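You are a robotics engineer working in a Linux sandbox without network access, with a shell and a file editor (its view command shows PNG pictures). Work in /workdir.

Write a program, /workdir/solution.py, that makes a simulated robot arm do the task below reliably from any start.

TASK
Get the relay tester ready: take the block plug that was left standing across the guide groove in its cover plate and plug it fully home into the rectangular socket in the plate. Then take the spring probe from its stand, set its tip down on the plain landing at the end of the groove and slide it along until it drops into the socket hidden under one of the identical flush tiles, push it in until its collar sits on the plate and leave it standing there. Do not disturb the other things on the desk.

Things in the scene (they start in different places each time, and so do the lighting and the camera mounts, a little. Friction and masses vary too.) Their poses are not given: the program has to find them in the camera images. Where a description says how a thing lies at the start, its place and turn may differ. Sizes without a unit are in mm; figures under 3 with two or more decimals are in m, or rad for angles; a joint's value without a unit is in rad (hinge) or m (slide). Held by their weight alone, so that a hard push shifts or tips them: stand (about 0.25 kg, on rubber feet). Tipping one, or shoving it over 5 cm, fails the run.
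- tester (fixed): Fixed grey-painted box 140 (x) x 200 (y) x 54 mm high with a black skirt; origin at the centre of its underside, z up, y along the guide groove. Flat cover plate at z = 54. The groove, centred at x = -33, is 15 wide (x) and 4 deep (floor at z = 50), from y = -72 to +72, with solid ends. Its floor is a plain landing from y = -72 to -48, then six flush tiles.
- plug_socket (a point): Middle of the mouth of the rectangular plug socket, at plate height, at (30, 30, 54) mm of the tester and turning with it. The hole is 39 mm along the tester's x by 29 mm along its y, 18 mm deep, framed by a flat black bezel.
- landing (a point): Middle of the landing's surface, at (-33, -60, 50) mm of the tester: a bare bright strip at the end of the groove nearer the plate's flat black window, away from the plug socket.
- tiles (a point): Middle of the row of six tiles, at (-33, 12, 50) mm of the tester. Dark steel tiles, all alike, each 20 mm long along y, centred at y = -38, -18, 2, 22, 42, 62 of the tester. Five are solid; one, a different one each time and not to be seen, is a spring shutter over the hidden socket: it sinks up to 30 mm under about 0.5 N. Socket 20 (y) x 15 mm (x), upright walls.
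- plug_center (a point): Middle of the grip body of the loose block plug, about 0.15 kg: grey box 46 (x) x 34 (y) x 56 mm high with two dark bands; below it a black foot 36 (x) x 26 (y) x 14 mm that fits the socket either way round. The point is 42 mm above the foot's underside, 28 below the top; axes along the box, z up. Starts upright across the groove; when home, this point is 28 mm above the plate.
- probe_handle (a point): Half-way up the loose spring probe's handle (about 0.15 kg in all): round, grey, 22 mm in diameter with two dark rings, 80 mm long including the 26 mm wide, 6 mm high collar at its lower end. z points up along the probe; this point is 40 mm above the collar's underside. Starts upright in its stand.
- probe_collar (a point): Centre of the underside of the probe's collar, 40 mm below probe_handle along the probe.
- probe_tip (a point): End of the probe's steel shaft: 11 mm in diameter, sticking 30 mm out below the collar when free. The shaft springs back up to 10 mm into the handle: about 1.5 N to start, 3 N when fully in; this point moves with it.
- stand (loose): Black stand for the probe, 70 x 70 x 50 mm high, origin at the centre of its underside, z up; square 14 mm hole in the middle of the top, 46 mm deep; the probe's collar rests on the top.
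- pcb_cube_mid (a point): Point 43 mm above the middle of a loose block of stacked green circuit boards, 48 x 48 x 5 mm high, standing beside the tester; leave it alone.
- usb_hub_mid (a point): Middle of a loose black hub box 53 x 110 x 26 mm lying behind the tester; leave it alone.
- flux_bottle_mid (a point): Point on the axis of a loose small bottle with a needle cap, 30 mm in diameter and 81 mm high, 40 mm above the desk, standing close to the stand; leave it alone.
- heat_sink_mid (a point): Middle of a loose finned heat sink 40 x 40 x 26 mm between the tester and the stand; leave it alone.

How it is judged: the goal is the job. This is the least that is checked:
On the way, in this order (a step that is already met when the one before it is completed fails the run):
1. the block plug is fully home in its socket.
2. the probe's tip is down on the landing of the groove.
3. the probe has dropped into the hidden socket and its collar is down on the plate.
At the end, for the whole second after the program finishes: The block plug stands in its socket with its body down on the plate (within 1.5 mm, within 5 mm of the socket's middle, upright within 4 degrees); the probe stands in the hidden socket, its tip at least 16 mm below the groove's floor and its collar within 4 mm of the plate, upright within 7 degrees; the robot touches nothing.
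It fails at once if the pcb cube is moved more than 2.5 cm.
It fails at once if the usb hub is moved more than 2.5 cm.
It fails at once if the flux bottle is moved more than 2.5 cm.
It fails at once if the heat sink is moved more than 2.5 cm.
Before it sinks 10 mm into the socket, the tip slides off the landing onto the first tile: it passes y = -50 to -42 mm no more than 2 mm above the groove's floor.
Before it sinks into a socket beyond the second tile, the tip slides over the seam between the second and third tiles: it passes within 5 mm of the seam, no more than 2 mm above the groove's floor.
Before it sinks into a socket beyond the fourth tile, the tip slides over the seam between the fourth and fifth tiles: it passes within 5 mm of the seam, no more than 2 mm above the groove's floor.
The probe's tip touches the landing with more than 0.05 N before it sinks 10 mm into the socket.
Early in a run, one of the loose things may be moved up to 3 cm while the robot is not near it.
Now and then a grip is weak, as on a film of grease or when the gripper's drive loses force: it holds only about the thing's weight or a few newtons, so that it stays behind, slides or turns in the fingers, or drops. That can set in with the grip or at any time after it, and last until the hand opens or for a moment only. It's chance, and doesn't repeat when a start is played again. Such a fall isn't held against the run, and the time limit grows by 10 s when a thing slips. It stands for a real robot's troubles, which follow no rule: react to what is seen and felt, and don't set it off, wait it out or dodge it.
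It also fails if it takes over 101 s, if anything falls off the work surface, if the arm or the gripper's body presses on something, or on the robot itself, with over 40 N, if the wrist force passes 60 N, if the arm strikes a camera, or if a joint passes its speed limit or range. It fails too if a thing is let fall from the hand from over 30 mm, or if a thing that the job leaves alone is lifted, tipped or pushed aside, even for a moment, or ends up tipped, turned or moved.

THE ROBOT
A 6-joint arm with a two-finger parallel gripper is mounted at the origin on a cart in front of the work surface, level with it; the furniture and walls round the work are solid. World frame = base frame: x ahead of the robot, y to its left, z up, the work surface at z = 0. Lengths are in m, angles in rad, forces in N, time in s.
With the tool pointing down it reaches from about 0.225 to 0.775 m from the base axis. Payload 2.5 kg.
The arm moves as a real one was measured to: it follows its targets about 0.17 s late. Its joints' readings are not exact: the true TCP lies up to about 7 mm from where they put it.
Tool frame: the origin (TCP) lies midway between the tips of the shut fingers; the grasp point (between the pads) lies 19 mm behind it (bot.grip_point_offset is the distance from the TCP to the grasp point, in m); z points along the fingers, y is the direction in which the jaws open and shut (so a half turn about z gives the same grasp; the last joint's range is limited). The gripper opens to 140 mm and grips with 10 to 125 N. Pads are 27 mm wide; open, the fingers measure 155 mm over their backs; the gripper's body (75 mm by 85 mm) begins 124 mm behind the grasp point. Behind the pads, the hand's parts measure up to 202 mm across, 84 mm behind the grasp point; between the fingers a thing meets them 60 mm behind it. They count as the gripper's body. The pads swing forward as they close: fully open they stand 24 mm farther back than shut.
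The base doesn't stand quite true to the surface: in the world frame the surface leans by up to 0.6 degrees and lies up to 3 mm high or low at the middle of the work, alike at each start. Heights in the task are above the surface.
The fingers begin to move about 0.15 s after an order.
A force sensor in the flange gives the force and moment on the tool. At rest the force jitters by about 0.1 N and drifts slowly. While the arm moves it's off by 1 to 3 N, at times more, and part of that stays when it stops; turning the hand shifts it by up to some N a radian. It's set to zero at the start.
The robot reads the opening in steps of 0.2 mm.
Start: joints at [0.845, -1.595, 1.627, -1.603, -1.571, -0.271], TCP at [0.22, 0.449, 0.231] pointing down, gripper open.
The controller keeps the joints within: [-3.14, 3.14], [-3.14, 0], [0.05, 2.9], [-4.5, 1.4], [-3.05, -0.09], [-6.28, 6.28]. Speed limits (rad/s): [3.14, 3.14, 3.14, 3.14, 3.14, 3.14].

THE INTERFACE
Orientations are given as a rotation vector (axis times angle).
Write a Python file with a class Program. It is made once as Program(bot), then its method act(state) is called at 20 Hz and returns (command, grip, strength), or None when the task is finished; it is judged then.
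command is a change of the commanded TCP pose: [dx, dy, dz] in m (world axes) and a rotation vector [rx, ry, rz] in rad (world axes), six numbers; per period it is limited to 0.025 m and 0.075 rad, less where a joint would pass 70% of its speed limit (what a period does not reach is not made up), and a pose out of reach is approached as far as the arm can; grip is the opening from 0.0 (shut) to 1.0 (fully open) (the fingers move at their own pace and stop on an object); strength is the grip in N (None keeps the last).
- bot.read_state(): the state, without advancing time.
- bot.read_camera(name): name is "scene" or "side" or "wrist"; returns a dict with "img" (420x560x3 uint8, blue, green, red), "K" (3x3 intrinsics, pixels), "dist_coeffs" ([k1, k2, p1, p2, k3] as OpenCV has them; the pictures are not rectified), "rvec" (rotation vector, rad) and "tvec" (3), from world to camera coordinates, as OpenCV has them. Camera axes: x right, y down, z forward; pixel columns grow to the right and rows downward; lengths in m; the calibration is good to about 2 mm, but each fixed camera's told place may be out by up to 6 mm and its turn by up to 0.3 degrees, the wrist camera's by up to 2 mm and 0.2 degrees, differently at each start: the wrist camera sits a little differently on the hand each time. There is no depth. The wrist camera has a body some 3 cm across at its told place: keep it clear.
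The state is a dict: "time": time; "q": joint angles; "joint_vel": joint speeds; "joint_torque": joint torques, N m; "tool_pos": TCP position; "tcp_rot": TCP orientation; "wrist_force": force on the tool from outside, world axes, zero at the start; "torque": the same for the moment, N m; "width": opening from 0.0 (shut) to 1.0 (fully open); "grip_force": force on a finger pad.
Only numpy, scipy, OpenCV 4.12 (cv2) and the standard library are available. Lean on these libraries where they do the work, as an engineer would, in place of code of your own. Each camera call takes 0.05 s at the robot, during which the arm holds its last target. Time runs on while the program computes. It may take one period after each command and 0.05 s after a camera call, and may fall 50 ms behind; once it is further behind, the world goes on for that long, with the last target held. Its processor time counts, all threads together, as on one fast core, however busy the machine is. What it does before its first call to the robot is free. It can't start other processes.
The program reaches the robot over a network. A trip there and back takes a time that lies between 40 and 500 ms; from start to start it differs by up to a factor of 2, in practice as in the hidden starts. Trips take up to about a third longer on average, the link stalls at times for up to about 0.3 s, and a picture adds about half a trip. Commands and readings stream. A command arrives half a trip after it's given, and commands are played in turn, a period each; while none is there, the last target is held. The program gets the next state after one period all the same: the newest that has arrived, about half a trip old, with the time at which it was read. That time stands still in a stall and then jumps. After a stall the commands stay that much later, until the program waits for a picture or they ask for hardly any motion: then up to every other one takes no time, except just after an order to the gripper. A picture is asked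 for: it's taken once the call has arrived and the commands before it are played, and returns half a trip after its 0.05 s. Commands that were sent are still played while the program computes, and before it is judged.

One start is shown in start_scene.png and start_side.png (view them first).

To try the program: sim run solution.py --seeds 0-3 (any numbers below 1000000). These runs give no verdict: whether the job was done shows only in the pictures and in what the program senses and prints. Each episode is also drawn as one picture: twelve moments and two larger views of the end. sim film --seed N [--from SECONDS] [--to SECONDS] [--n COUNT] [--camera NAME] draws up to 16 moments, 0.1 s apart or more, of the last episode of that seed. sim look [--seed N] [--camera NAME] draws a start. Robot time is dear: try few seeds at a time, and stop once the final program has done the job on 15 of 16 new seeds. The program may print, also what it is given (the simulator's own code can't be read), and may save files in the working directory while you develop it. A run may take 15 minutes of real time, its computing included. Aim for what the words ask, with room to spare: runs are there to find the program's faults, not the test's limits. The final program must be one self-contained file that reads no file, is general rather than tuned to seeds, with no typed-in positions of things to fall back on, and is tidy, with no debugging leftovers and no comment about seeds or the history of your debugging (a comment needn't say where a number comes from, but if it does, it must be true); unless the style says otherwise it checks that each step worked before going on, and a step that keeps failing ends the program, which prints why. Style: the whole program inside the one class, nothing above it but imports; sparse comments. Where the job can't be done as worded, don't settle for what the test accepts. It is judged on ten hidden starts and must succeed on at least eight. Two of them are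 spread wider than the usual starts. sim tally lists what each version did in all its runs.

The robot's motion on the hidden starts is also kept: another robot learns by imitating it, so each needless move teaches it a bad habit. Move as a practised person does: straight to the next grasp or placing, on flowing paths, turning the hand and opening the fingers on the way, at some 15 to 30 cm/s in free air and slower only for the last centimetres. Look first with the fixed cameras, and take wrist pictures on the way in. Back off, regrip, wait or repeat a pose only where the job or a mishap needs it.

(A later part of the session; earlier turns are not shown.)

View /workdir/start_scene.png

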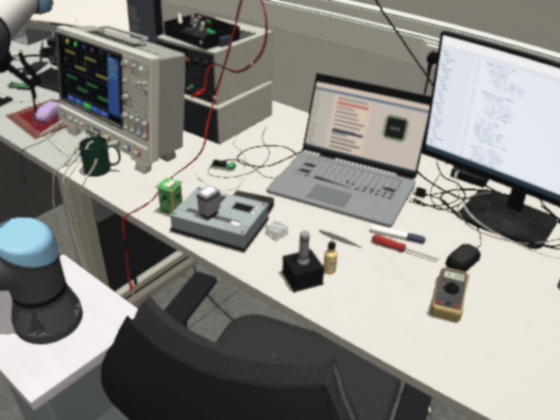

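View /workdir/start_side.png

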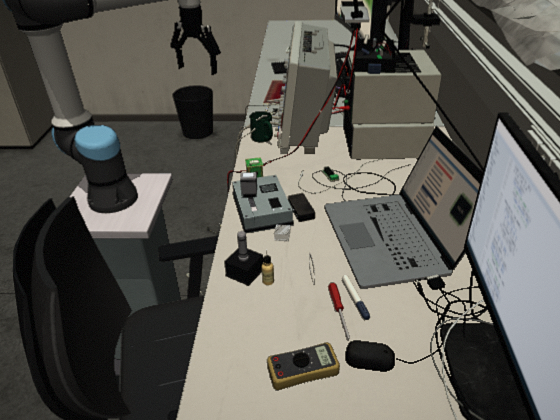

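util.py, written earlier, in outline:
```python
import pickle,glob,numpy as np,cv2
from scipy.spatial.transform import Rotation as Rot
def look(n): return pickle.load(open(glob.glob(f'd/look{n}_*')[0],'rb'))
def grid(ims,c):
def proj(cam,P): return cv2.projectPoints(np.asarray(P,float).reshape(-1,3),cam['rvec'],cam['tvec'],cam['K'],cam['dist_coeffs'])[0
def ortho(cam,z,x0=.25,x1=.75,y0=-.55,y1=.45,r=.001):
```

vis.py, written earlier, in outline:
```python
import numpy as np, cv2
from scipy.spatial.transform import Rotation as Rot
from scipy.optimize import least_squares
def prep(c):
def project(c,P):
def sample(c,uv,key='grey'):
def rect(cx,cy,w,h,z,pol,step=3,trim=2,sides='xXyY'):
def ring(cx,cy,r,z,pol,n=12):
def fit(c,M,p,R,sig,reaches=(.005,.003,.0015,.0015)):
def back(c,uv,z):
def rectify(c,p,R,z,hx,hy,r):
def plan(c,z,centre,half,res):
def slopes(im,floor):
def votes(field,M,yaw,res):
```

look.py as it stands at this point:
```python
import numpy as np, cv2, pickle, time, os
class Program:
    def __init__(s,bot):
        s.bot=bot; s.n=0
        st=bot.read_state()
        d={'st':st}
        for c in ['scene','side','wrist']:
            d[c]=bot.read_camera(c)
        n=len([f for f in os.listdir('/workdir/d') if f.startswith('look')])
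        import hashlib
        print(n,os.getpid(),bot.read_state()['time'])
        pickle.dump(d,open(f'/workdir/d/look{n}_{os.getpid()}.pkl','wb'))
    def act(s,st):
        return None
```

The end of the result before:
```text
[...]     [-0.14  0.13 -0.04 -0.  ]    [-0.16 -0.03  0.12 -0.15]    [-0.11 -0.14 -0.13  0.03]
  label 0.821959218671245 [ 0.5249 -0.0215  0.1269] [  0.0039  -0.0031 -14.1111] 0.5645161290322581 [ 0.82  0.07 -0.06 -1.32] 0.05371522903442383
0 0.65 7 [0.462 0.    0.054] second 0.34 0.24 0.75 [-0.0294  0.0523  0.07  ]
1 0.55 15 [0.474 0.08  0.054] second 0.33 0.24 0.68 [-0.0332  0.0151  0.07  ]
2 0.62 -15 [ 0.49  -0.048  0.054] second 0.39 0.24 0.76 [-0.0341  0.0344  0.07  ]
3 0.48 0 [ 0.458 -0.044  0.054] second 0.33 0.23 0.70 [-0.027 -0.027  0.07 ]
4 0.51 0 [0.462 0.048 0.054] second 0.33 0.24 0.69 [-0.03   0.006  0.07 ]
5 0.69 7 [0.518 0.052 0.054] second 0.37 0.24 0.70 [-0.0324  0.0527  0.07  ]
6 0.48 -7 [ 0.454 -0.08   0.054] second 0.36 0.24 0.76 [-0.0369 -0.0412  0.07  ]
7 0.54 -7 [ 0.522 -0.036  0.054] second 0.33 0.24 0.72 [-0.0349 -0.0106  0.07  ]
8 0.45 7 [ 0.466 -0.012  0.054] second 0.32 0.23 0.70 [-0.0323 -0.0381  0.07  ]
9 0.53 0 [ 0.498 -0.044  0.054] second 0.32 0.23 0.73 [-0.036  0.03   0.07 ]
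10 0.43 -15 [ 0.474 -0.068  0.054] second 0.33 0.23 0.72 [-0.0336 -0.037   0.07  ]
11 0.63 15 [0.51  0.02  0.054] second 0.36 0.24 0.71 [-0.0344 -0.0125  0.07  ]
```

```bash
cd /workdir; cat > t.py <<'E'
from util import *; from vis import *; import time
a=pickle.load(open(f'd/fly_1092.pkl','rb'))[1]; b=pickle.load(open(f'd/fly_1093.pkl','rb'))[1]
cv2.setNumThreads(1)
PL=np.vstack([LABEL,rect(0,0,44,32,0,-1,step=3,trim=4)])
ims=[]
for P,p,yaw in [(a,[.4666,.002,.056],6),(b,[.4935,-.053,.0568],-14)]:
    for k in [3,4,6]:
        c=prep(P[k][1]);q=np.array(p)
        (s,y,pp),al=search([c],PL,q[2]+.07,q,(.12,.12),np.radians(np.arange(-90,90,7.5)),.0015)
        u,U,s2,d=fit(c,LABEL,pp,Rot.from_euler('z',y),[.02,.02,.00001,.001,.001,.1],(.003,.0015,.0015))
        i=0;o=[]
        for sd in 'xXyY':
            n=len(rect(0,0,30,20,0,-1,step=1.5,trim=1.5,sides=sd)); o.append(np.nanmedian(d[i:i+n])*1000); i+=n
        print('  label',s,u,U.as_euler('xyz',degrees=True),s2,np.round(o,2),max([0]+[b[0] for b in al if np.linalg.norm(b[2]-pp)>.02]))
        ims.append(rectify(c,u,U,0,.03,.025,.0001))
ST=rect(0,0,70,70,0,1); CAP=ring(0,0,10.5,0,-1,32)
for P in (a,b):
    c=prep(P[6][1])
    (s,y,pp),al=search([c],ST,.052,(.48,-.27),(.1,.1),np.radians(np.arange(0,90,6)),.002); print(s,y,pp)
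    u,U,s2,d=fit(c,ST,pp,Rot.from_euler('z',y),[.02,.02,.01,.001,.001,.1]); print(u,s2)
    (s,y,pp),al=search([c],CAP,.132,pp,(.03,.03),[0],.001); print(s,pp)
    for z in (0,.006,.08): ims.append(np.uint8(255*(rectify(c,u,Rot.identity(),z,.03,.025,.0001)/255)**.6))
for im in ims:
    for k in range(0,600,50): im[k,::4]=(0,0,255); im[::4,min(k,499)]=(0,0,255)
cv2.imwrite('a.png',cv2.resize(grid(ims,3),None,fx=.8,fy=.8,interpolation=cv2.INTER_AREA))
E
python3 t.py
```

View /workdir/a.png

```text
  label 0.4622288829875443 [0.4164 0.0059 0.126 ] [ -0.0037   0.0005 -90.0029] 0.4032258064516129 [-0.82 -0.46  0.06  0.6 ] 0.4125166839023806
  label 0.49063855297160597 [0.4276 0.0468 0.126 ] [-0.0003  0.0057 -5.7308] 1.0 [ 0.1   0.06 -0.   -0.02] 0.4802667869711822
  label 0.32465179011506856 [ 0.4354 -0.0551  0.126 ] [ -0.0006   0.0004 -89.767 ] 0.3709677419354839 [ 0.2    nan -0.01   nan] 0.2921033175486439
  label 0.654124565844266 [ 0.4696 -0.0102  0.1268] [ -0.0015   0.0028 -17.1955] 1.0 [0.25 0.24 0.06 0.01] 0.4058401719579157
  label 0.6692098941443102 [ 0.4696 -0.01    0.1268] [ -0.0023   0.003  -17.1337] 1.0 [0.16 0.14 0.07 0.04] 0.436796764157853
  label 0.4903796573854843 [ 0.4697 -0.0141  0.1268] [ -0.0229  -0.0147 -16.5883] 1.0 [-0.07 -0.09 -0.15 -0.13] 0.40393563036648733
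0.8270877340565558 1.2566370614359172 [ 0.514 -0.262  0.052]
[ 0.5155 -0.2631  0.0751] 0.6739130434782609
0.891277551651001 [ 0.51  -0.26   0.132]
0.6550414873206098 1.4660765716752369 [ 0.514 -0.34   0.052]
[ 0.5155 -0.3365  0.0671] 0.6847826086956522
0.833540141582489 [ 0.511 -0.343  0.132]
/workdir/t.py:13: RuntimeWarning: All-NaN slice encountered
  n=len(rect(0,0,30,20,0,-1,step=1.5,trim=1.5,sides=sd)); o.append(np.nanmedian(d[i:i+n])*1000); i+=n
```

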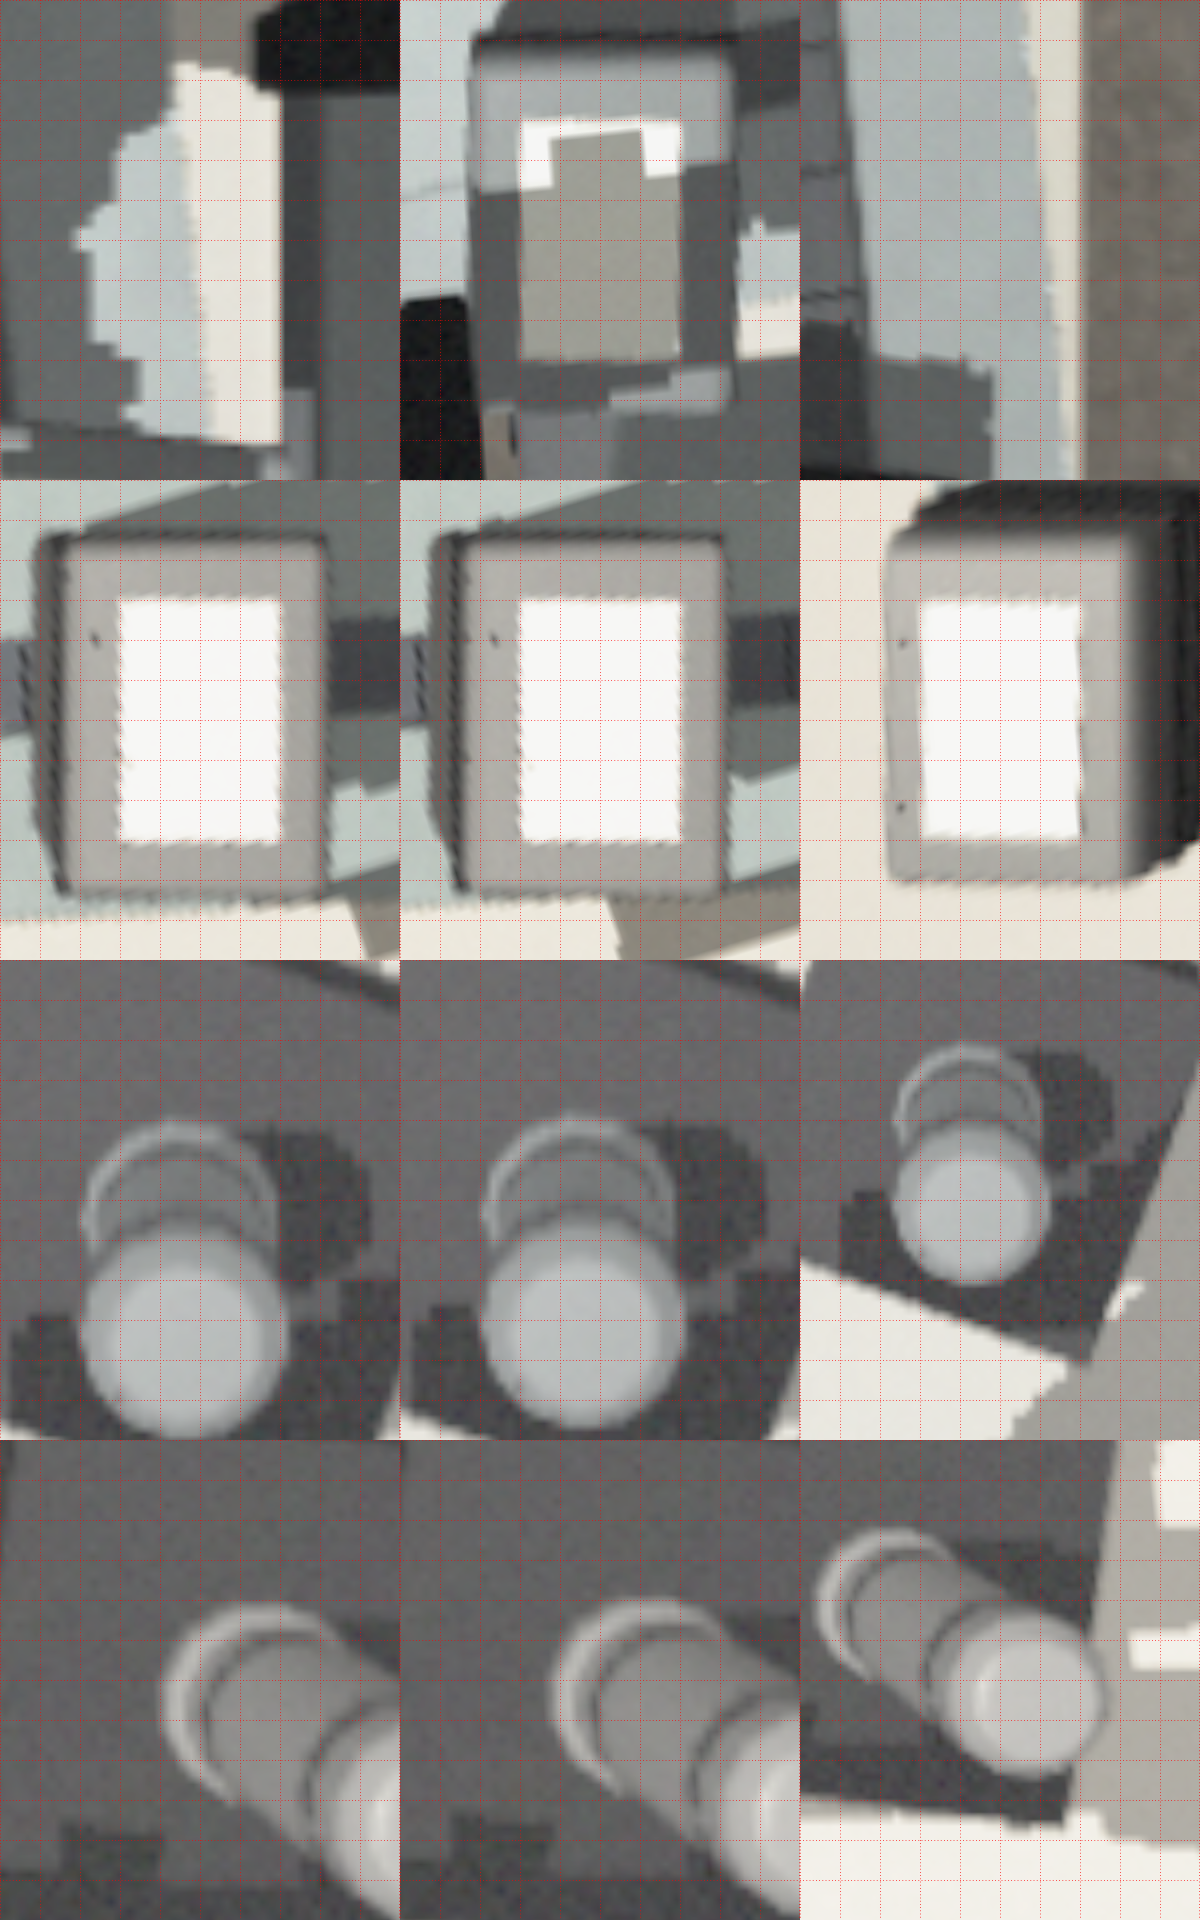

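```bash
cd /workdir; cat > solution.py <<'E'
from collections import deque

import cv2
import numpy as np
from scipy.optimize import least_squares
from scipy.spatial.transform import Rotation as Rot


class Program:
    DT = 0.05
    UP = np.array([0.0, 0.0, 1.0])
    FULL_OPEN = 0.14

    # Tester points are given from the middle of the plate's surface.
    PLATE_Z = 0.054
    SOCKET = np.array([0.030, 0.030, 0.0])
    LANDING = np.array([-0.033, -0.060, -0.004])
    TILES = np.arange(6) * 0.020 - 0.038

    # Plug and probe poses are those of their top faces.
    PLUG_LENGTH, PLUG_BODY, PLUG_WIDTH, PLUG_BITE = 0.070, 0.056, 0.034, 0.036
    PROBE_LENGTH, PROBE_BODY, PROBE_WIDTH, PROBE_BITE = 0.110, 0.080, 0.022, 0.044
    STAND_Z = 0.050

    class Failed(Exception):
        pass

    def __init__(self, bot):
        cv2.setNumThreads(1)
        rect, ring = self.rect, self.ring
        marks = [rect(30, 30, 51, 41, 1), rect(30, -50, 30, 50, 1), rect(-33, 12, 15, 120, 1, 5, "xX")]
        self.plate_coarse = np.vstack(marks + [rect(-33, -60, 15, 24, -1)])
        self.plate_edges = np.vstack(
            marks + [rect(0, 0, 140, 200, 0, 6)]
            + [ring(x, y, 4, 1, 8) for x in (-62, 62) for y in (-92, 92)]
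            + [ring(x, -83.5, 3.5, -1, 6) for x in (18, 42)])
        self.label_edges = rect(0, 0, 30, 20, -1, 1.5)

        self.bot = bot
        self.state = bot.read_state()
        self.pos = np.array(self.state["tool_pos"], float)
        self.rot = Rot.from_rotvec(self.state["tcp_rot"])
        self.opening, self.strength = self.FULL_OPEN, 25.0
        self.forces = deque([self.state["wrist_force"]], 40)
        self.steps = self.job()

    def act(self, state):
        self.state = state
        self.forces.append(state["wrist_force"])
        try:
            command = next(self.steps)
        except StopIteration:
            return None
        except self.Failed as why:
            print("Giving up:", why)
            return None
        return command, self.opening / self.FULL_OPEN, self.strength

    # ---- the job

    def job(self):
        plug, stand = self.survey()
        yield from self.fit_plug(plug)
        yield from self.fit_probe(stand)

    def fit_plug(self, top):
        UP = self.UP
        self.opening = 0.064
        yield from self.travel([top + 0.035 * UP], self.hand(self.yaw(self.plate_rot)))
        cam = self.look("wrist")
        self.locate_plate(cam, 0.03)
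        top, turn = self.find_plug(cam)
        grasp = top - self.PLUG_BITE * UP
        yield from self.travel([top + 0.008 * UP, grasp], self.hand(self.yaw(turn)), [0.2, 0.1])
        yield from self.close()
        yield from self.travel([grasp + 0.012 * UP], self.hand(self.yaw(self.plate_rot)))
        cam = self.look("wrist")
        self.locate_plate(cam)
        p, r, score = self.fit(cam, self.label_edges, cam["tcp"] + self.PLUG_BITE * UP, cam["hand"] * Rot.from_rotvec([np.pi, 0, 0]), [.01, .01, .002, .002, .002, .1])
        print("held", score, cam["hand"].inv().apply(p - cam["tcp"]), r.as_euler("xyz", degrees=True))
        foot = p - self.PLUG_LENGTH * UP - cam["tcp"]
        mouth = self.on_plate(self.SOCKET) - foot
        yield from self.travel([mouth + 0.012 * UP, mouth + 0.003 * UP])
        yield from self.settle()
        base = self.force(4)
        yield from self.creep(0.012, 0.004, 0.022, lambda: self.force(2)[2] - base[2] > 8)
        print("plug depth", mouth - self.state["tool_pos"], self.force(2) - base)
        yield from self.pause(0.8)
        print("plug depth", mouth - self.state["tool_pos"], self.force(2) - base)
        yield from self.release(0.056)
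        yield from self.travel([self.pos + 0.06 * UP])
        self.look("wrist")

    def fit_probe(self, stand):
        UP = self.UP
        top = stand + self.PROBE_BODY * UP
        yield from self.travel([top + 0.035 * UP])
        cam = self.look("wrist")
        top = self.find_probe(cam, stand)
        self.opening = 0.05
        grasp = top - self.PROBE_BITE * UP
        yield from self.travel([top + 0.008 * UP, grasp], None, [0.2, 0.1])
        yield from self.close()
        self.look("wrist")
        tip = (self.PROBE_BITE - self.PROBE_LENGTH) * UP
        yield from self.travel([grasp + 0.08 * UP, self.on_plate(self.LANDING) - tip + 0.045 * UP])
        cam = self.look("wrist")
        self.locate_plate(cam)
        down = self.on_plate(self.LANDING) - tip
        yield from self.travel([down + 0.005 * UP])
        yield from self.settle()
        self.look("wrist")
        base = self.force(4)
        yield from self.creep(0.008, 0.004, 0.015, lambda: self.force(2)[2] - base[2] > 1.1)
        print("touch", self.state["tool_pos"] - down)
        yield from self.travel([self.state["tool_pos"] - 0.005 * UP])
        yield from self.settle()
        along = self.plate_rot.apply([0, 1, 0])
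        y = -0.06
        while self.force(3)[2] - base[2] > 1.2 and y < 0.065:
            y += 0.0005
            yield self.step(0.0005 * along)
        seen = y - (self.pos - self.state["tool_pos"]) @ along
        tile = self.TILES[np.argmin(abs(self.TILES - seen))]
        print("drop", y, seen, tile)
        yield from self.travel([self.pos + (tile - y) * along])
        yield from self.travel([self.pos - 0.016 * UP])
        yield from self.creep(0.008, 0.003, 0.015, lambda: self.force(2)[2] - base[2] > 4)
        print("seat", self.state["tool_pos"] - down)
        yield from self.pause(0.8)
        yield from self.release(0.044)
        yield from self.travel([self.pos + 0.07 * UP])
        self.look("wrist")

    # ---- motion

    def step(self, shift=(0, 0, 0), turn=(0, 0, 0)):
        self.pos = self.pos + shift
        self.rot = Rot.from_rotvec(turn) * self.rot
        return np.r_[shift, turn]

    def travel(self, points, rot=None, speeds=None):
        """Blend eased legs through the points into one flowing move."""
        legs = np.diff(np.vstack([self.pos, *points]), axis=0)
        lengths = np.linalg.norm(legs, axis=1)
        turn = np.zeros(3) if rot is None else (rot * self.rot.inv()).as_rotvec()
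        spans = np.maximum(lengths / np.array(speeds or 0.19), np.sqrt(6 * lengths / 0.9)) + 0.05
        turning = lengths.argmax() if speeds is None else 0
        spans[turning] = max(spans[turning], np.linalg.norm(turn) / 0.7)
        starts = np.r_[0, np.cumsum(spans[:-1] - 0.45 * np.minimum(spans[:-1], spans[1:]))]
        t = np.arange(0, starts[-1] + spans[-1] + self.DT, self.DT)
        u = np.clip((t[:, None] - starts) / spans, 0, 1)
        for share in np.diff(u * u * (3 - 2 * u), axis=0):
            yield self.step(share @ legs, share[turning] * turn)

    def creep(self, speed, lead, depth, felt):
        floor = self.pos[2] - depth
        for _ in range(int((depth / speed + 3) / self.DT)):
            if felt():
                return True
            z = max(self.pos[2] - speed * self.DT, self.state["tool_pos"][2] - lead, floor)
            yield self.step(min(z - self.pos[2], 0) * self.UP)
        return False

    def pause(self, seconds):
        for _ in range(round(seconds / self.DT)):
            yield self.step()

    def settle(self):
        for _ in range(30):
            if np.linalg.norm(self.pos - self.state["tool_pos"]) < 0.0005:
                return
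            yield self.step()

    def close(self):
        self.opening = 0.0
        for _ in range(40):
            yield self.step()
            if self.state["grip_force"] > 0.6 * self.strength:
                return

    def release(self, opening):
        self.opening = opening
        for _ in range(40):
            yield self.step()
            if self.width() > opening - 0.008:
                return

    def width(self):
        return self.state["width"] * self.FULL_OPEN

    def force(self, count):
        return np.mean(list(self.forces)[-count:], axis=0)

    @staticmethod
    def yaw(rot):
        x = rot.apply([1, 0, 0])
        return np.arctan2(x[1], x[0])

    @staticmethod
    def hand(yaw):
        return Rot.from_euler("xz", [np.pi, (yaw + np.pi / 2) % np.pi - np.pi / 2])

    def on_plate(self, point):
        return self.plate_pos + self.plate_rot.apply(point)

    # ---- finding things

    def survey(self):
        self.mount = None
        self.look("wrist")
        cams = [self.look("scene"), self.look("side")]
        area = (0.55, -0.05), (0.25, 0.55)
        best = -1
        for _, p, yaw in self.search(cams, self.plate_coarse, self.PLATE_Z, *area, np.arange(0, 360, 8), 0.004, 1, 5):
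            near = [self.search([c], self.plate_coarse, self.PLATE_Z, p, (0.11, 0.11),
                                np.degrees(yaw) + np.arange(-6, 7, 3), 0.0025, keep=0.02)[0] for c in cams]
            score = np.mean([n[0] for n in near])
            print("cand", score, p, yaw)
            if score > best:
                best = score
                self.plate_pos = np.mean([n[1] for n in near], axis=0)
                self.plate_rot = Rot.from_euler("z", np.mean([n[2] for n in near]))
        if best < 0.3:
            raise self.Failed("the tester is not to be seen")
        plug = self.search(cams, self.label_edges, self.PLATE_Z + self.PLUG_LENGTH, self.plate_pos, (0.12, 0.12),
                           np.degrees(self.yaw(self.plate_rot)) + np.array([-20, 0, 20]), 0.003, 2)[0][1]
        return plug, self.spot_stand(cams, *area)

    def spot_stand(self, cams, centre, half):
        dark = 0
        for cam in cams:
            for z in (0.01, 0.04):
                image, grid = self.plan(cam, z, centre, half, 0.005)
                bright = cv2.GaussianBlur(cv2.dilate(image, np.ones((25, 25))), (0, 0), 4)
                dark = dark + cv2.blur(np.minimum(bright - image, 1.0), (9, 9))
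        peaks = np.argwhere(dark == cv2.dilate(dark, np.ones((11, 11))))
        peaks = sorted(map(tuple, peaks), key=lambda k: -dark[k])[:8]
        found = []
        for peak in peaks:
            spot = grid[peak] * [1, 1, 0] + self.STAND_Z * self.UP
            views = [self.match_stand(cam, spot, 0.024, 0.004, 15) for cam in cams]
            found.append((np.mean([v[0] for v in views]), np.mean([v[1] for v in views], axis=0)))
            print("stand", dark[peak], *found[-1])
        score, spot = max(found, key=lambda f: f[0])
        if score < 0.3:
            raise self.Failed("the probe's stand is not to be seen")
        return spot

    def stand_edges(self, cam, spot, yaw):
        """The stand's outline as this camera sees it, about the middle of its top."""
        eye = Rot.from_euler("z", -yaw).apply(cam["eye"] - spot)
        edges = self.rect(0, 0, 70, 70, 1, 5)
        edges[edges[:, 3:6] @ eye > 0.035, 2] = -self.STAND_Z
        return edges

    def match_stand(self, cam, spot, reach, res, yaw_step):
        span = np.arange(-reach, reach + res / 2, res)
        shifts = np.stack(np.meshgrid(span, span, [0]), -1).reshape(-1, 1, 3)
        side = np.cross(self.UP, cam["eye"] - spot)
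        side /= np.linalg.norm(side)
        handle = np.array([[*(s * 0.011 * side + z * self.UP), *(s * side), 1]
                           for s in (-1, 1) for z in np.linspace(0.045, 0.078, 10)])
        extra = 0 if cam["name"] == "wrist" else self.contrast(cam, handle, spot + shifts, 0.004)
        best = (-9, spot, 0)
        for yaw in np.radians(np.arange(0, 90, yaw_step)):
            edges, turn = self.stand_edges(cam, spot, yaw), Rot.from_euler("z", yaw)
            edges = np.c_[turn.apply(edges[:, :3]), turn.apply(edges[:, 3:6]), edges[:, 6]]
            score = self.contrast(cam, edges, spot + shifts, res) + 0.5 * extra
            if score.max() > best[0]:
                best = score.max(), spot + shifts[score.argmax(), 0], yaw
        return best

    def contrast(self, cam, edges, places, gap):
        outer, inner = (np.log(15 + self.sample(cam, places + edges[:, :3] + s * gap * edges[:, 3:6])) for s in (1, -1))
        return (np.tanh((outer - inner) / 0.4) * edges[:, 6]).mean(-1)

    def locate_plate(self, cam, reach=0.0):
        p, r = self.plate_pos, self.plate_rot
        if reach:
            _, p, yaw = self.search([cam], self.plate_coarse, p[2], p, (0.09 + reach,) * 2,
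                                    np.degrees(self.yaw(r)) + np.arange(-6, 7, 2), 0.002, keep=reach)[0]
            r = Rot.from_euler("z", yaw)
        p, r, score = self.fit(cam, self.plate_edges, p, r, [.01, .01, .005, .002, .002, .05], 0.004)
        print("plate", score, p, r.as_euler("xyz", degrees=True))
        if score < 0.4:
            raise self.Failed("the wrist camera cannot make out the tester")
        self.plate_pos, self.plate_rot = p, r

    def find_plug(self, cam):
        z = self.plate_pos[2] + self.PLUG_LENGTH
        fits = [self.fit(cam, self.label_edges, p, Rot.from_euler("z", yaw), [.01, .01, .0002, .002, .002, .1])
                for _, p, yaw in self.search([cam], self.label_edges, z, self.plate_pos, (0.13, 0.13),
                                             np.arange(0, 180, 10), 0.0015, count=4)]
        print("plug", [(round(s, 2), self.plate_rot.inv().apply(p - self.plate_pos).round(4)) for p, r, s in fits])
        p, r, score = max(fits, key=lambda f: f[2])
        return p, r

    def find_probe(self, cam, stand):
        score, spot, yaw = self.match_stand(cam, stand, 0.048, 0.004, 10)
        p, r, s = self.fit(cam, self.stand_edges(cam, spot, yaw), spot, Rot.from_euler("z", yaw), [.01, .01, .004, .001, .001, .1], 0.005)
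        print("stand", score, s, stand, p)
        return p + self.PROBE_BODY * self.UP

    # ---- image tools; an edge model has rows of point, outward normal, sign of the outward brightness step

    @staticmethod
    def rect(x, y, size_x, size_y, sign, spacing=3, sides="xXyY"):
        rows = []
        for side in sides:
            normal = np.array({"x": (-1, 0), "X": (1, 0), "y": (0, -1), "Y": (0, 1)}[side])
            along = abs(normal[::-1])
            half = along @ (size_x, size_y) / 2 - 1.5
            for t in np.linspace(-half, half, int(2 * half / spacing) + 1):
                point = (x, y) + normal * (size_x, size_y) / 2 + t * along
                rows.append([*point / 1000, 0, *normal, 0, sign])
        return np.array(rows)

    @staticmethod
    def ring(x, y, radius, sign, count, z=0):
        angles = np.arange(count) * 2 * np.pi / count
        normals = np.c_[np.cos(angles), np.sin(angles), np.zeros(count)]
        return np.c_[((x, y, z) + radius * normals) / 1000, normals, np.full(count, sign)]

    def look(self, name):
        cam = dict(self.bot.read_camera(name), name=name)
        to_world = Rot.from_rotvec(cam["rvec"]).inv()
        cam["to_world"], cam["eye"] = to_world.as_matrix(), -to_world.apply(cam["tvec"])
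        cam["grey"] = cv2.cvtColor(cam["img"], cv2.COLOR_BGR2GRAY).astype(np.float32)
        if name == "wrist":
            if self.mount is None:
                self.mount = to_world.inv().apply(self.pos - cam["eye"]), to_world.inv() * self.rot
            cam["tcp"], cam["hand"] = cam["eye"] + to_world.apply(self.mount[0]), to_world * self.mount[1]
        return cam

    @staticmethod
    def project(cam, points):
        local = (points - cam["eye"]) @ cam["to_world"]
        xy = local[..., :2] / local[..., 2:]
        r2 = xy[..., :1] ** 2 + xy[..., 1:] ** 2
        k1, k2, _, _, k3 = cam["dist_coeffs"]
        return xy * (1 + r2 * (k1 + r2 * (k2 + r2 * k3))) * np.diag(cam["K"])[:2] + cam["K"][:2, 2]

    def sample(self, cam, points):
        pixels = self.project(cam, points).astype(np.float32)
        return cv2.remap(cam["grey"], pixels, None, cv2.INTER_LINEAR, borderMode=cv2.BORDER_REPLICATE)

    def plan(self, cam, z, centre, half, res):
        """Log brightness of a level plane, seen from above."""
        x, y = (centre[i] + np.arange(-half[i], half[i] + res / 2, res) for i in (0, 1))
        grid = np.stack(np.meshgrid(x, y, [z], indexing="ij"), -1)[:, :, 0]
        return np.log(self.sample(cam, grid) + 15), grid

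    def search(self, cams, edges, z, centre, half, degrees, res, slack=0, count=1, keep=np.inf):
        """Best distinct (score, place, yaw) of a flat edge model on a level plane."""
        fields = []
        for cam in cams:
            image, grid = self.plan(cam, z, centre, half, res)
            gx, gy = np.gradient(cv2.GaussianBlur(image, (0, 0), 0.8))
            size = np.hypot(gx, gy) + 0.03
            fields.append((gx / size, gy / size))
        yaws, maps = np.radians(degrees), []
        for yaw in yaws:
            turn = Rot.from_euler("z", yaw)
            cells = np.rint(turn.apply(edges[:, :3])[:, :2] / res).astype(int)
            mid = abs(cells).max()
            kernel = np.zeros((2 * mid + 1, 2 * mid + 1, 3), np.float32)
            np.add.at(kernel, tuple((cells + mid).T), turn.apply(edges[:, 3:6]) * edges[:, 6:] / len(edges))
            votes = [sum(cv2.filter2D(field[i], -1, kernel[..., i], borderType=cv2.BORDER_CONSTANT) for i in (0, 1))
                     for field in fields]
            maps.append(sum(0.8 * cv2.dilate(v, np.ones((2 * slack + 1,) * 2)) + 0.2 * v for v in votes) / len(cams))
        score, which = np.max(maps, axis=0), np.argmax(maps, axis=0)
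        score[np.linalg.norm(grid[..., :2] - centre[:2], axis=2) > keep] = -1
        found = []
        for _ in range(count):
            k = np.unravel_index(score.argmax(), score.shape)
            found.append((score[k], grid[k], yaws[which[k]]))
            score[np.linalg.norm(grid - grid[k], axis=2) < 8 * res] = -1
        return found

    def fit(self, cam, edges, pos, rot, spread, reach=0.003):
        """Pull a model onto the picture's edges; returns its pose and the share of edges that agree."""
        def place(x, points):
            return points @ (Rot.from_rotvec(x[3:]) * rot).as_matrix().T + pos + x[:3]

        def misses(x):
            return np.r_[((self.project(cam, place(x, points)) - targets) * normals).sum(1), 0.3 * x / spread]

        x, rows = np.zeros(6), np.arange(len(edges))
        for span in (reach, 0.6 * reach, 0.0015, 0.0012):
            s = np.arange(-span - 0.0005, span + 0.00051, 0.00025)
            values = self.sample(cam, place(x, edges[:, None, :3] + s[:, None] * edges[:, None, 3:6]))
            slope, s = values[:, 4:] - values[:, :-4], s[2:-2]
            slope = np.where(edges[:, 6:] == 0, abs(slope), slope * edges[:, 6:])
            k = (slope * (1 - 0.5 * (s / span) ** 2)).argmax(1)
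            weights = np.maximum(slope - 0.4 * slope[rows, k, None], 0) * (abs(s - s[k, None]) < 0.0013) + 1e-9
            offsets = weights @ s / weights.sum(1)
            clear = slope[rows, k] > 4 + 0.04 * values[rows, k + 2]
            if clear.sum() < 8:
                return pos, rot, 0.0
            points, outward = edges[clear, :3], edges[clear, 3:6]
            targets = self.project(cam, place(x, points + offsets[clear, None] * outward))
            along = (self.project(cam, place(x, points + 0.001 * np.cross(self.UP, outward)))
                     - self.project(cam, place(x, points)))
            normals = along[:, ::-1] * (1, -1) / np.linalg.norm(along, axis=1, keepdims=True)
            x = least_squares(misses, x, loss="cauchy", f_scale=300 * span, x_scale=spread, max_nfev=8).x
        agree = (abs(misses(x)[:-6]) < 0.6).sum() / len(edges)
        return pos + x[:3], Rot.from_rotvec(x[3:]) * rot, agree
E
cat > mkdev.sh <<'E'
#!/bin/bash
# dev.py = solution.py + logging
sed 's/^class Program:/class Base:/' solution.py > dev.py
cat >> dev.py <<'F'


import pickle, os, time, builtins
class Program(Base):
    def __init__(s, bot):
        s.L, s.P = [], []
        super().__init__(bot)
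    def look(s, name):
        c = super().look(name)
        s.P.append(dict({k: c[k] for k in ('img','K','dist_coeffs','rvec','tvec','name')}, time=s.state['time'], width=s.state['width'],
                        plate=(getattr(s,'plate_pos',None), getattr(s,'plate_rot',None))))
        return c
    def act(s, st):
        s.L.append((st, s.pos.copy(), s.opening))
        try:
            c = super().act(st)
        except Exception:
            s.dump(); raise
        if c is None or len(s.L) % 400 == 0: s.dump()
        return c
    def dump(s):
        pickle.dump((s.L, s.P), open(f'/workdir/d/run_{os.getpid()}.pkl', 'wb')); print('LOG', os.getpid())
F
E
chmod +x mkdev.sh; cat >> util.py <<'E'
class Bot:
    def __init__(s,d): s.d=d
    def read_state(s): return s.d['st']
    def read_camera(s,n): return s.d[n]
def run(n): return pickle.load(open(f'd/run_{n}.pkl','rb'))
def trace(n,t0=0,t1=999,H=150):
    L,P=run(n); L=[l for l in L if t0<=l[0]['time']<=t1]; t=[l[0]['time'] for l in L]; p=np.array([l[0]['tool_pos'] for l in L]); c=np.array([l[1] for l in L])
    return plot(t,[('z',np.c_[p[:,2],c[:,2]]*1000),('xy',(p[:,:2]-p[-1,:2])*1000),('Fxy',[l[0]['wrist_force'][:2] for l in L]),('Fz',[l[0]['wrist_force'][2] for l in L]),('w,gf',[(l[0]['width']*140,l[0]['grip_force']) for l in L])],H=H)
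E
cat > t.py <<'E'
from util import *; import time; from solution import Program
for i in range(12):
    P=Program(Bot(look(i))); t=time.time(); r=P.survey(); print('==',i,r,time.time()-t)
E
python3 t.py | awk '/^cand/{printf "%.2f ",$2} /^stand/{printf "(%.1f %.2f) ",$2,$3} /^==/{print}'
```

```text
0.70 0.40 0.36 0.35 0.36 (4.0 0.46) (4.0 1.28) (3.9 0.63) (3.6 0.26) (3.6 0.24) (3.5 0.45) (3.5 0.36) (3.5 0.21) == 0 (array([0.4253, 0.0463, 0.124 ]), array([ 0.506, -0.264,  0.05 ])) 0.7106685638427734
0.57 0.32 0.38 0.30 0.30 (4.0 0.48) (4.0 1.32) (3.9 0.53) (3.9 0.62) (3.7 0.31) (3.5 0.45) (3.3 0.48) (3.3 0.41) == 1 (array([0.4378, 0.0855, 0.124 ]), array([ 0.507, -0.513,  0.05 ])) 0.6651706695556641
0.68 0.41 0.41 0.35 0.32 (4.0 0.46) (4.0 0.55) (4.0 0.48) (4.0 0.56) (4.0 0.49) (4.0 1.31) (4.0 1.30) (4.0 1.28) == 2 (array([ 0.4673, -0.006 ,  0.124 ]), array([ 0.508, -0.339,  0.05 ])) 0.6507565975189209
0.59 0.39 0.36 0.33 0.33 (4.0 0.50) (4.0 0.52) (4.0 1.28) (4.0 0.77) (3.9 0.52) (3.8 0.39) (3.8 0.25) (3.7 0.18) == 3 (array([ 0.4313, -0.071 ,  0.124 ]), array([ 0.432, -0.36 ,  0.05 ])) 0.6686296463012695
0.58 0.35 0.36 0.36 0.31 (4.0 1.30) (4.0 0.49) (4.0 0.46) (3.7 0.26) (3.7 0.46) (3.4 0.45) (3.4 0.55) (3.3 0.37) == 4 (array([0.4325, 0.0535, 0.124 ]), array([ 0.427, -0.41 ,  0.05 ])) 0.6887922286987305
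0.72 0.40 0.35 0.37 0.37 (4.0 0.54) (4.0 0.55) (4.0 0.55) (4.0 1.26) (4.0 0.71) (4.0 0.45) (3.9 0.48) (3.9 0.30) == 5 (array([0.4783, 0.0985, 0.124 ]), array([ 0.502, -0.336,  0.05 ])) 0.6863393783569336
0.51 0.41 0.34 0.33 0.32 (4.0 0.44) (4.0 1.30) (4.0 0.68) (4.0 0.53) (3.7 0.36) (3.7 0.30) (3.6 0.45) (3.5 0.44) == 6 (array([ 0.4145, -0.116 ,  0.124 ]), array([ 0.451, -0.378,  0.05 ])) 0.6606967449188232
0.61 0.35 0.39 0.34 0.32 (4.0 0.49) (4.0 0.50) (4.0 0.48) (4.0 0.49) (4.0 0.50) (4.0 0.50) (4.0 1.34) (4.0 0.52) == 7 (array([ 0.487, -0.043,  0.124]), array([ 0.516, -0.402,  0.05 ])) 0.6717357635498047
0.51 0.34 0.34 0.31 0.29 (4.0 1.26) (3.9 0.51) (3.9 0.64) (3.8 0.32) (3.5 0.35) (3.5 0.47) (3.3 0.38) (3.3 0.45) == 8 (array([ 0.437 , -0.0552,  0.124 ]), array([ 0.539, -0.315,  0.05 ])) 0.6690497398376465
0.60 0.34 0.33 0.31 0.32 (4.0 0.46) (4.0 0.45) (4.0 0.46) (4.0 0.45) (4.0 0.46) (4.0 0.46) (3.9 0.59) (3.8 0.56) == 9 (array([ 0.4643, -0.0127,  0.124 ]), array([0.444, 0.429, 0.05 ])) 0.6625015735626221
0.57 0.38 0.33 0.31 0.26 (4.0 0.53) (4.0 1.20) (4.0 0.59) (3.5 0.49) (3.4 0.70) (3.3 0.30) (3.3 0.26) (3.3 0.51) == 10 (array([ 0.4315, -0.0935,  0.124 ]), array([ 0.471, -0.326,  0.05 ])) 0.6814568042755127
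0.59 0.34 0.41 0.32 0.32 (4.0 0.59) (4.0 0.58) (4.0 0.56) (4.0 1.29) (4.0 0.70) (3.8 0.29) (3.6 0.43) (3.6 0.26) == 11 (array([ 0.478 , -0.0027,  0.124 ]), array([ 0.551, -0.421,  0.05 ])) 0.6983604431152344
```

```bash
cd /workdir; python3 - <<'E'
s=open('solution.py').read()
s=s.replace('''            for z in (0.01, 0.04):
                image, grid = self.plan(cam, z, centre, half, 0.005)
                bright = cv2.GaussianBlur(cv2.dilate(image, np.ones((25, 25))), (0, 0), 4)
                dark = dark + cv2.blur(np.minimum(bright - image, 1.0), (9, 9))
''','''            image, grid = self.plan(cam, self.STAND_Z / 2, centre, half, 0.005)
            dark = dark + np.log(cv2.blur(np.exp(image), (35, 35)) / cv2.blur(np.exp(image), (11, 11)))
''')
s=s.replace("[:8]\n","[:12]\n")
s=s.replace('''            score = np.mean([n[0] for n in near])
''','''            score = np.mean([s + 0.4 * self.contrast(c, self.outline(c, q, a, 140, 200, self.PLATE_Z, True), q[None, None], 0.005)[0]
                             for c, (s, q, a) in zip(cams, near)])
''')
a=s.index('    def stand_edges'); b=s.index('    def match_stand')
s=s[:a]+'''    def outline(self, cam, top, yaw, size_x, size_y, height, turned=False):
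        """A dark box's outline as this camera sees it, about the middle of its top."""
        turn = Rot.from_euler("z", yaw)
        edges = self.rect(0, 0, size_x, size_y, 1, 5)
        facing = ((turn.inv().apply(cam["eye"] - top) - edges[:, :3]) * edges[:, 3:6]).sum(1) > 0
        edges[facing, 2] = -height
        return np.c_[turn.apply(edges[:, :3]), turn.apply(edges[:, 3:6]), edges[:, 6]] if turned else edges

'''+s[b:]
s=s.replace('''            edges, turn = self.stand_edges(cam, spot, yaw), Rot.from_euler("z", yaw)
            edges = np.c_[turn.apply(edges[:, :3]), turn.apply(edges[:, 3:6]), edges[:, 6]]
''','''            edges = self.outline(cam, spot, yaw, 70, 70, self.STAND_Z, True)
''').replace("self.stand_edges(cam, spot, yaw)","self.outline(cam, spot, yaw, 70, 70, self.STAND_Z)")
open('solution.py','w').write(s)
E
python3 t.py | awk '/^cand/{printf "%.2f ",$2} /^stand/{printf "(%.1f %.2f) ",$2,$3} /^==/{print}'
```

```text
0.85 0.42 0.34 0.35 0.33 (2.4 1.30) (2.1 0.46) (1.9 0.55) (1.4 0.29) (1.3 0.37) (1.2 0.49) (1.1 0.38) (1.1 0.24) (1.1 0.25) (1.1 0.32) (1.1 0.41) (1.0 0.28) == 0 (array([0.4253, 0.0463, 0.124 ]), array([ 0.507, -0.262,  0.05 ])) 0.7460260391235352
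0.73 0.32 0.39 0.30 0.31 (2.8 1.32) (2.2 0.49) (1.8 0.60) (1.4 0.41) (1.3 0.41) (1.2 0.31) (1.2 0.28) (1.1 0.28) (1.1 0.40) (1.1 0.42) (1.1 0.24) (0.9 0.54) == 1 (array([0.4378, 0.0855, 0.124 ]), array([ 0.507, -0.513,  0.05 ])) 0.7079832553863525
0.82 0.41 0.39 0.30 0.33 (2.8 1.31) (2.2 0.46) (2.0 0.63) (1.4 0.61) (1.4 0.40) (1.4 0.51) (1.3 0.33) (1.1 0.39) (1.1 0.29) (1.1 0.51) (1.1 0.23) (1.1 0.31) == 2 (array([ 0.4673, -0.006 ,  0.124 ]), array([ 0.508, -0.339,  0.05 ])) 0.731428861618042
0.77 0.45 0.33 0.30 0.36 (2.4 1.28) (2.2 0.48) (1.9 0.69) (1.8 0.60) (1.5 0.47) (1.4 0.47) (1.4 0.39) (1.3 0.31) (1.2 0.48) (1.2 0.31) (1.2 0.27) (1.1 0.15) == 3 (array([ 0.4313, -0.071 ,  0.124 ]), array([ 0.429, -0.362,  0.05 ])) 0.7492554187774658
0.76 0.35 0.36 0.37 0.30 (1.9 0.49) (1.8 1.31) (1.7 0.55) (1.3 0.29) (1.3 0.28) (1.2 0.28) (1.1 0.37) (1.1 0.54) (1.1 0.45) (1.1 0.44) (1.0 0.46) (0.9 0.43) == 4 (array([0.4325, 0.0535, 0.124 ]), array([ 0.428, -0.408,  0.05 ])) 0.7459943294525146
0.92 0.43 0.33 0.37 0.34 (3.2 1.26) (2.5 0.52) (2.3 0.59) (1.7 0.50) (1.7 0.36) (1.6 0.49) (1.6 0.55) (1.5 0.34) (1.5 0.31) (1.4 0.42) (1.4 0.34) (1.3 0.55) == 5 (array([0.4783, 0.0985, 0.124 ]), array([ 0.5  , -0.338,  0.05 ])) 0.7436089515686035
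0.67 0.39 0.33 0.32 0.33 (2.6 1.32) (1.9 0.44) (1.7 0.52) (1.7 0.32) (1.3 0.27) (1.3 0.30) (1.3 0.22) (1.3 0.32) (1.2 0.64) (1.2 0.41) (1.2 0.42) (1.1 0.35) == 6 (array([ 0.4145, -0.116 ,  0.124 ]), array([ 0.452, -0.379,  0.05 ])) 0.742764949798584
0.80 0.35 0.38 0.31 0.31 (2.6 1.34) (2.3 0.47) (2.1 0.67) (1.7 0.43) (1.5 0.44) (1.4 0.40) (1.3 0.28) (1.3 0.24) (1.2 0.45) (1.2 0.26) (1.2 0.37) (1.2 0.26) == 7 (array([ 0.487, -0.043,  0.124]), array([ 0.517, -0.402,  0.05 ])) 0.7362563610076904
0.72 0.36 0.29 0.41 0.32 (1.8 1.24) (1.6 0.47) (1.6 0.55) (1.2 0.29) (1.2 0.31) (1.2 0.39) (1.1 0.48) (1.1 0.38) (1.1 0.29) (1.0 0.45) (1.0 0.25) (1.0 0.17) == 8 (array([ 0.437 , -0.0552,  0.124 ]), array([ 0.539, -0.314,  0.05 ])) 0.7272772789001465
0.79 0.35 0.35 0.31 0.31 (1.8 0.39) (1.3 1.17) (1.3 0.35) (1.1 0.29) (1.1 0.29) (1.0 0.52) (1.0 0.26) (0.9 0.30) (0.9 0.40) (0.9 0.37) (0.9 0.29) (0.8 0.36) == 9 (array([ 0.4643, -0.0127,  0.124 ]), array([ 0.545, -0.404,  0.05 ])) 0.7497045993804932
0.75 0.38 0.32 0.28 0.26 (2.1 1.17) (1.8 0.53) (1.4 0.53) (1.3 0.61) (1.0 0.60) (1.0 0.49) (1.0 0.29) (0.9 0.45) (0.9 0.30) (0.9 0.45) (0.9 0.35) (0.7 0.38) == 10 (array([ 0.4315, -0.0935,  0.124 ]), array([ 0.472, -0.323,  0.05 ])) 0.7280519008636475
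0.77 0.29 0.43 0.27 0.27 (2.5 1.28) (2.1 0.56) (1.9 0.58) (1.5 0.45) (1.3 0.47) (1.3 0.40) (1.3 0.25) (1.3 0.30) (1.3 0.32) (1.3 0.32) (1.2 0.31) (1.1 0.26) == 11 (array([ 0.478 , -0.0027,  0.124 ]), array([ 0.551, -0.421,  0.05 ])) 0.7253551483154297
```

```bash
cd /workdir; sed -i '/print("cand"/d;/print("stand", dark/d;s/if best < 0.3:/if best < 0.45:/;s/if score < 0.3:/if score < 0.8:/' solution.py; ./mkdev.sh; sim run dev.py --seeds 0,2
```

```text
seed 0: stopped at 11.17 s: the force at the wrist passed 60 N (11.17 s, 0.8 s of it while the program computed)
  peaks (forces smoothed over 0.04 s; joint_speed as a share of its limit): {'wrist_N': 60.04, 'joint_speed': 0.23}
  printed:
    plate 0.740506329113924 [0.46617076 0.00201789 0.05646385] [-0.06311488 -1.14135385  6.23705778]
    plug [(np.float64(0.56), array([0.0361, 0.0333, 0.0692])), (np.float64(0.97), array([-0.0315,  0.0488,  0.0707])), (np.float64(0.53), array([-0.036 ,  0.0225,  0.0708])), (np.float64(0.5), array([-0.0188,  0.0473,  0.0704]))]
    plate 0.6835443037974683 [0.46584697 0.00208608 0.05634015] [-0.2418485  -1.22174695  6.22359255]
    held 0.9354838709677419 [-0.00068796  0.00199654 -0.03525941] [0.00755418 0.0690881  1.69826352]
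    plug depth [-2.54267413e-04  2.24622696e-05  1.40539782e-02] [-2.38582663  0.98281091 12.808895  ]
seed 2: stopped at 11.82 s: the force at the wrist passed 60 N (11.82 s, 0.78 s of it while the program computed)
  peaks (forces smoothed over 0.04 s; joint_speed as a share of its limit): {'wrist_N': 60.33, 'joint_speed': 0.22}
  printed:
    plate 0.8892405063291139 [ 0.49321795 -0.05344653  0.05587346] [ -0.43667542  -1.09124233 -13.89892809]
    plug [(np.float64(0.61), array([0.0361, 0.0345, 0.0695])), (np.float64(0.95), array([-0.0326,  0.0357,  0.0709])), (np.float64(0.52), array([-0.0583,  0.0119,  0.0712])), (np.float64(0.37), array([-0.0445,  0.0097,  0.0709]))]
    plate 0.8544303797468354 [ 0.49288984 -0.05292731  0.05610169] [ -0.42912005  -1.24238744 -13.76866555]
    held 1.0 [-0.00083821  0.00191858 -0.03420271] [ 1.63489494e-05  4.96415943e-03 -1.48637054e+01]
    plug depth [-1.15241673e-04  3.54023781e-05  1.53767053e-02] [-4.85014405  1.49398475 14.31861269]
seed 0 drawn, picture: /workdir/pics/film_16_0.png
seed 2 drawn, picture: /workdir/pics/film_16_2.png
2 run
```

```bash
cd /workdir; python3 - <<'E'
s=open('mkdev.sh').read()
a=s.index('import pickle, os')
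s=s[:a]+'''import pickle, os
class Program(Base):
    def __init__(s, bot):
        s.F = open(f'/workdir/d/run_{os.getpid()}.pkl', 'wb', buffering=0); print('LOG', os.getpid())
        super().__init__(bot)
    def look(s, name):
        c = super().look(name)
        s.F.write(pickle.dumps(dict({k: c[k] for k in ('img','K','dist_coeffs','rvec','tvec','name')}, time=s.state['time'], width=s.state['width'],
                        plate=(getattr(s,'plate_pos',None), getattr(s,'plate_rot',None)))))
        return c
    def act(s, st):
        s.F.write(pickle.dumps((st, s.pos.copy(), s.opening)))
        return super().act(st)
F
'''
open('mkdev.sh','w').write(s)
s=open('util.py').read()
s=s.replace("def run(n): return pickle.load(open(f'd/run_{n}.pkl','rb'))","""def run(n):
    f=open(f'd/run_{n}.pkl','rb'); L=[];P=[]
    while 1:
        try: o=pickle.load(f)
        except Exception: return L,P
        (P if isinstance(o,dict) else L).append(o)""")
open('util.py','w').write(s)
s=open('solution.py').read()
s=s.replace("self.FULL_OPEN, 25.0","self.FULL_OPEN, 15.0")
s=s.replace("self.creep(0.012, 0.004, 0.022","self.creep(0.012, 0.002, 0.022").replace("self.creep(0.008, 0.003, 0.015","self.creep(0.008, 0.0015, 0.015")
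open('solution.py','w').write(s)
E
./mkdev.sh; sim run dev.py --seeds 0,2
```

```text
seed 0: ran (43.06 s, 0.82 s of it while the program computed)
  peaks (forces smoothed over 0.04 s; joint_speed as a share of its limit): {'wrist_N': 40.16, 'joint_speed': 0.23}
  printed:
    LOG 1393
    plate 0.7436708860759493 [0.46616626 0.00202579 0.05651803] [-0.04391535 -1.07352671  6.22813252]
    plug [(np.float64(0.55), array([0.0362, 0.0328, 0.0693])), (np.float64(0.97), array([-0.0316,  0.0488,  0.0706])), (np.float64(0.53), array([-0.036 ,  0.0225,  0.0707])), (np.float64(0.23), array([0.0025, 0.0313, 0.07  ]))]
    plate 0.6835443037974683 [0.46588058 0.00209678 0.05634153] [-0.26516122 -1.20077381  6.19868783]
    held 0.9354838709677419 [-0.00079592  0.00199946 -0.03500455] [0.00723985 0.06019505 1.75689678]
    plug depth [-1.37207143e-04  6.58624914e-06  1.42076883e-02] [-1.94549518  0.67229403  8.80737514]
    plug depth [-8.14353052e-04  4.97649562e-05  1.45466540e-02] [-8.0785186   2.68368106 29.88472837]
    stand 0.9824837552649635 0.9821428571428571 [ 0.507 -0.262  0.05 ] [ 0.5143617  -0.26024765  0.06278945]
    plate 0.8069620253164557 [0.46509525 0.00114494 0.05552228] [-0.3086607  -1.12465829  6.18490025]
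    touch [0.00024302 0.00011466 0.00046184]
    drop 0.0650000000000001 0.05770018271742084 0.062000000000000006
    seat [-0.01217311  0.12143846 -0.01810184]
seed 2: ran (38.98 s, 0.82 s of it while the program computed)
  peaks (forces smoothed over 0.04 s; joint_speed as a share of its limit): {'wrist_N': 35.65, 'joint_speed': 0.22}
  printed:
    LOG 1394
    plate 0.8892405063291139 [ 0.49321565 -0.0534531   0.0558812 ] [ -0.4287753   -1.09523903 -13.89433671]
    plug [(np.float64(0.61), array([0.0361, 0.0345, 0.0695])), (np.float64(0.95), array([-0.0325,  0.0358,  0.0709])), (np.float64(0.5), array([-0.0583,  0.0119,  0.0712])), (np.float64(0.4), array([-0.0444,  0.0098,  0.0709]))]
    plate 0.8449367088607594 [ 0.4928849  -0.05292307  0.05612956] [ -0.42122236  -1.20001142 -13.77099265]
    held 1.0 [-0.00090526  0.00192913 -0.03412502] [-5.77125400e-03 -1.77566161e-03 -1.49551778e+01]
    plug depth [-8.05533945e-05  2.08049666e-05  1.54427629e-02] [-4.00765242  1.14610455 11.35789051]
    plug depth [-2.60845573e-04  5.72075900e-05  1.56729696e-02] [-14.49502371   3.93039401  33.94358901]
    stand 0.8743468879589013 0.9107142857142857 [ 0.508 -0.339  0.05 ] [ 0.51007697 -0.34674866  0.05368944]
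    plate 0.7879746835443038 [ 0.49251608 -0.05370046  0.05584526] [ -0.56479511  -0.69892517 -13.86423648]
    touch [-1.38952461e-05  2.25637880e-05 -1.49876931e-03]
    drop 0.003000000000000052 -0.0013098382333368418 0.0020000000000000018
    seat [ 0.01492958  0.06021284 -0.02736706]
seed 0 drawn, picture: /workdir/pics/film_18_0.png
seed 2 drawn, picture: /workdir/pics/film_18_2.png
2 run
```

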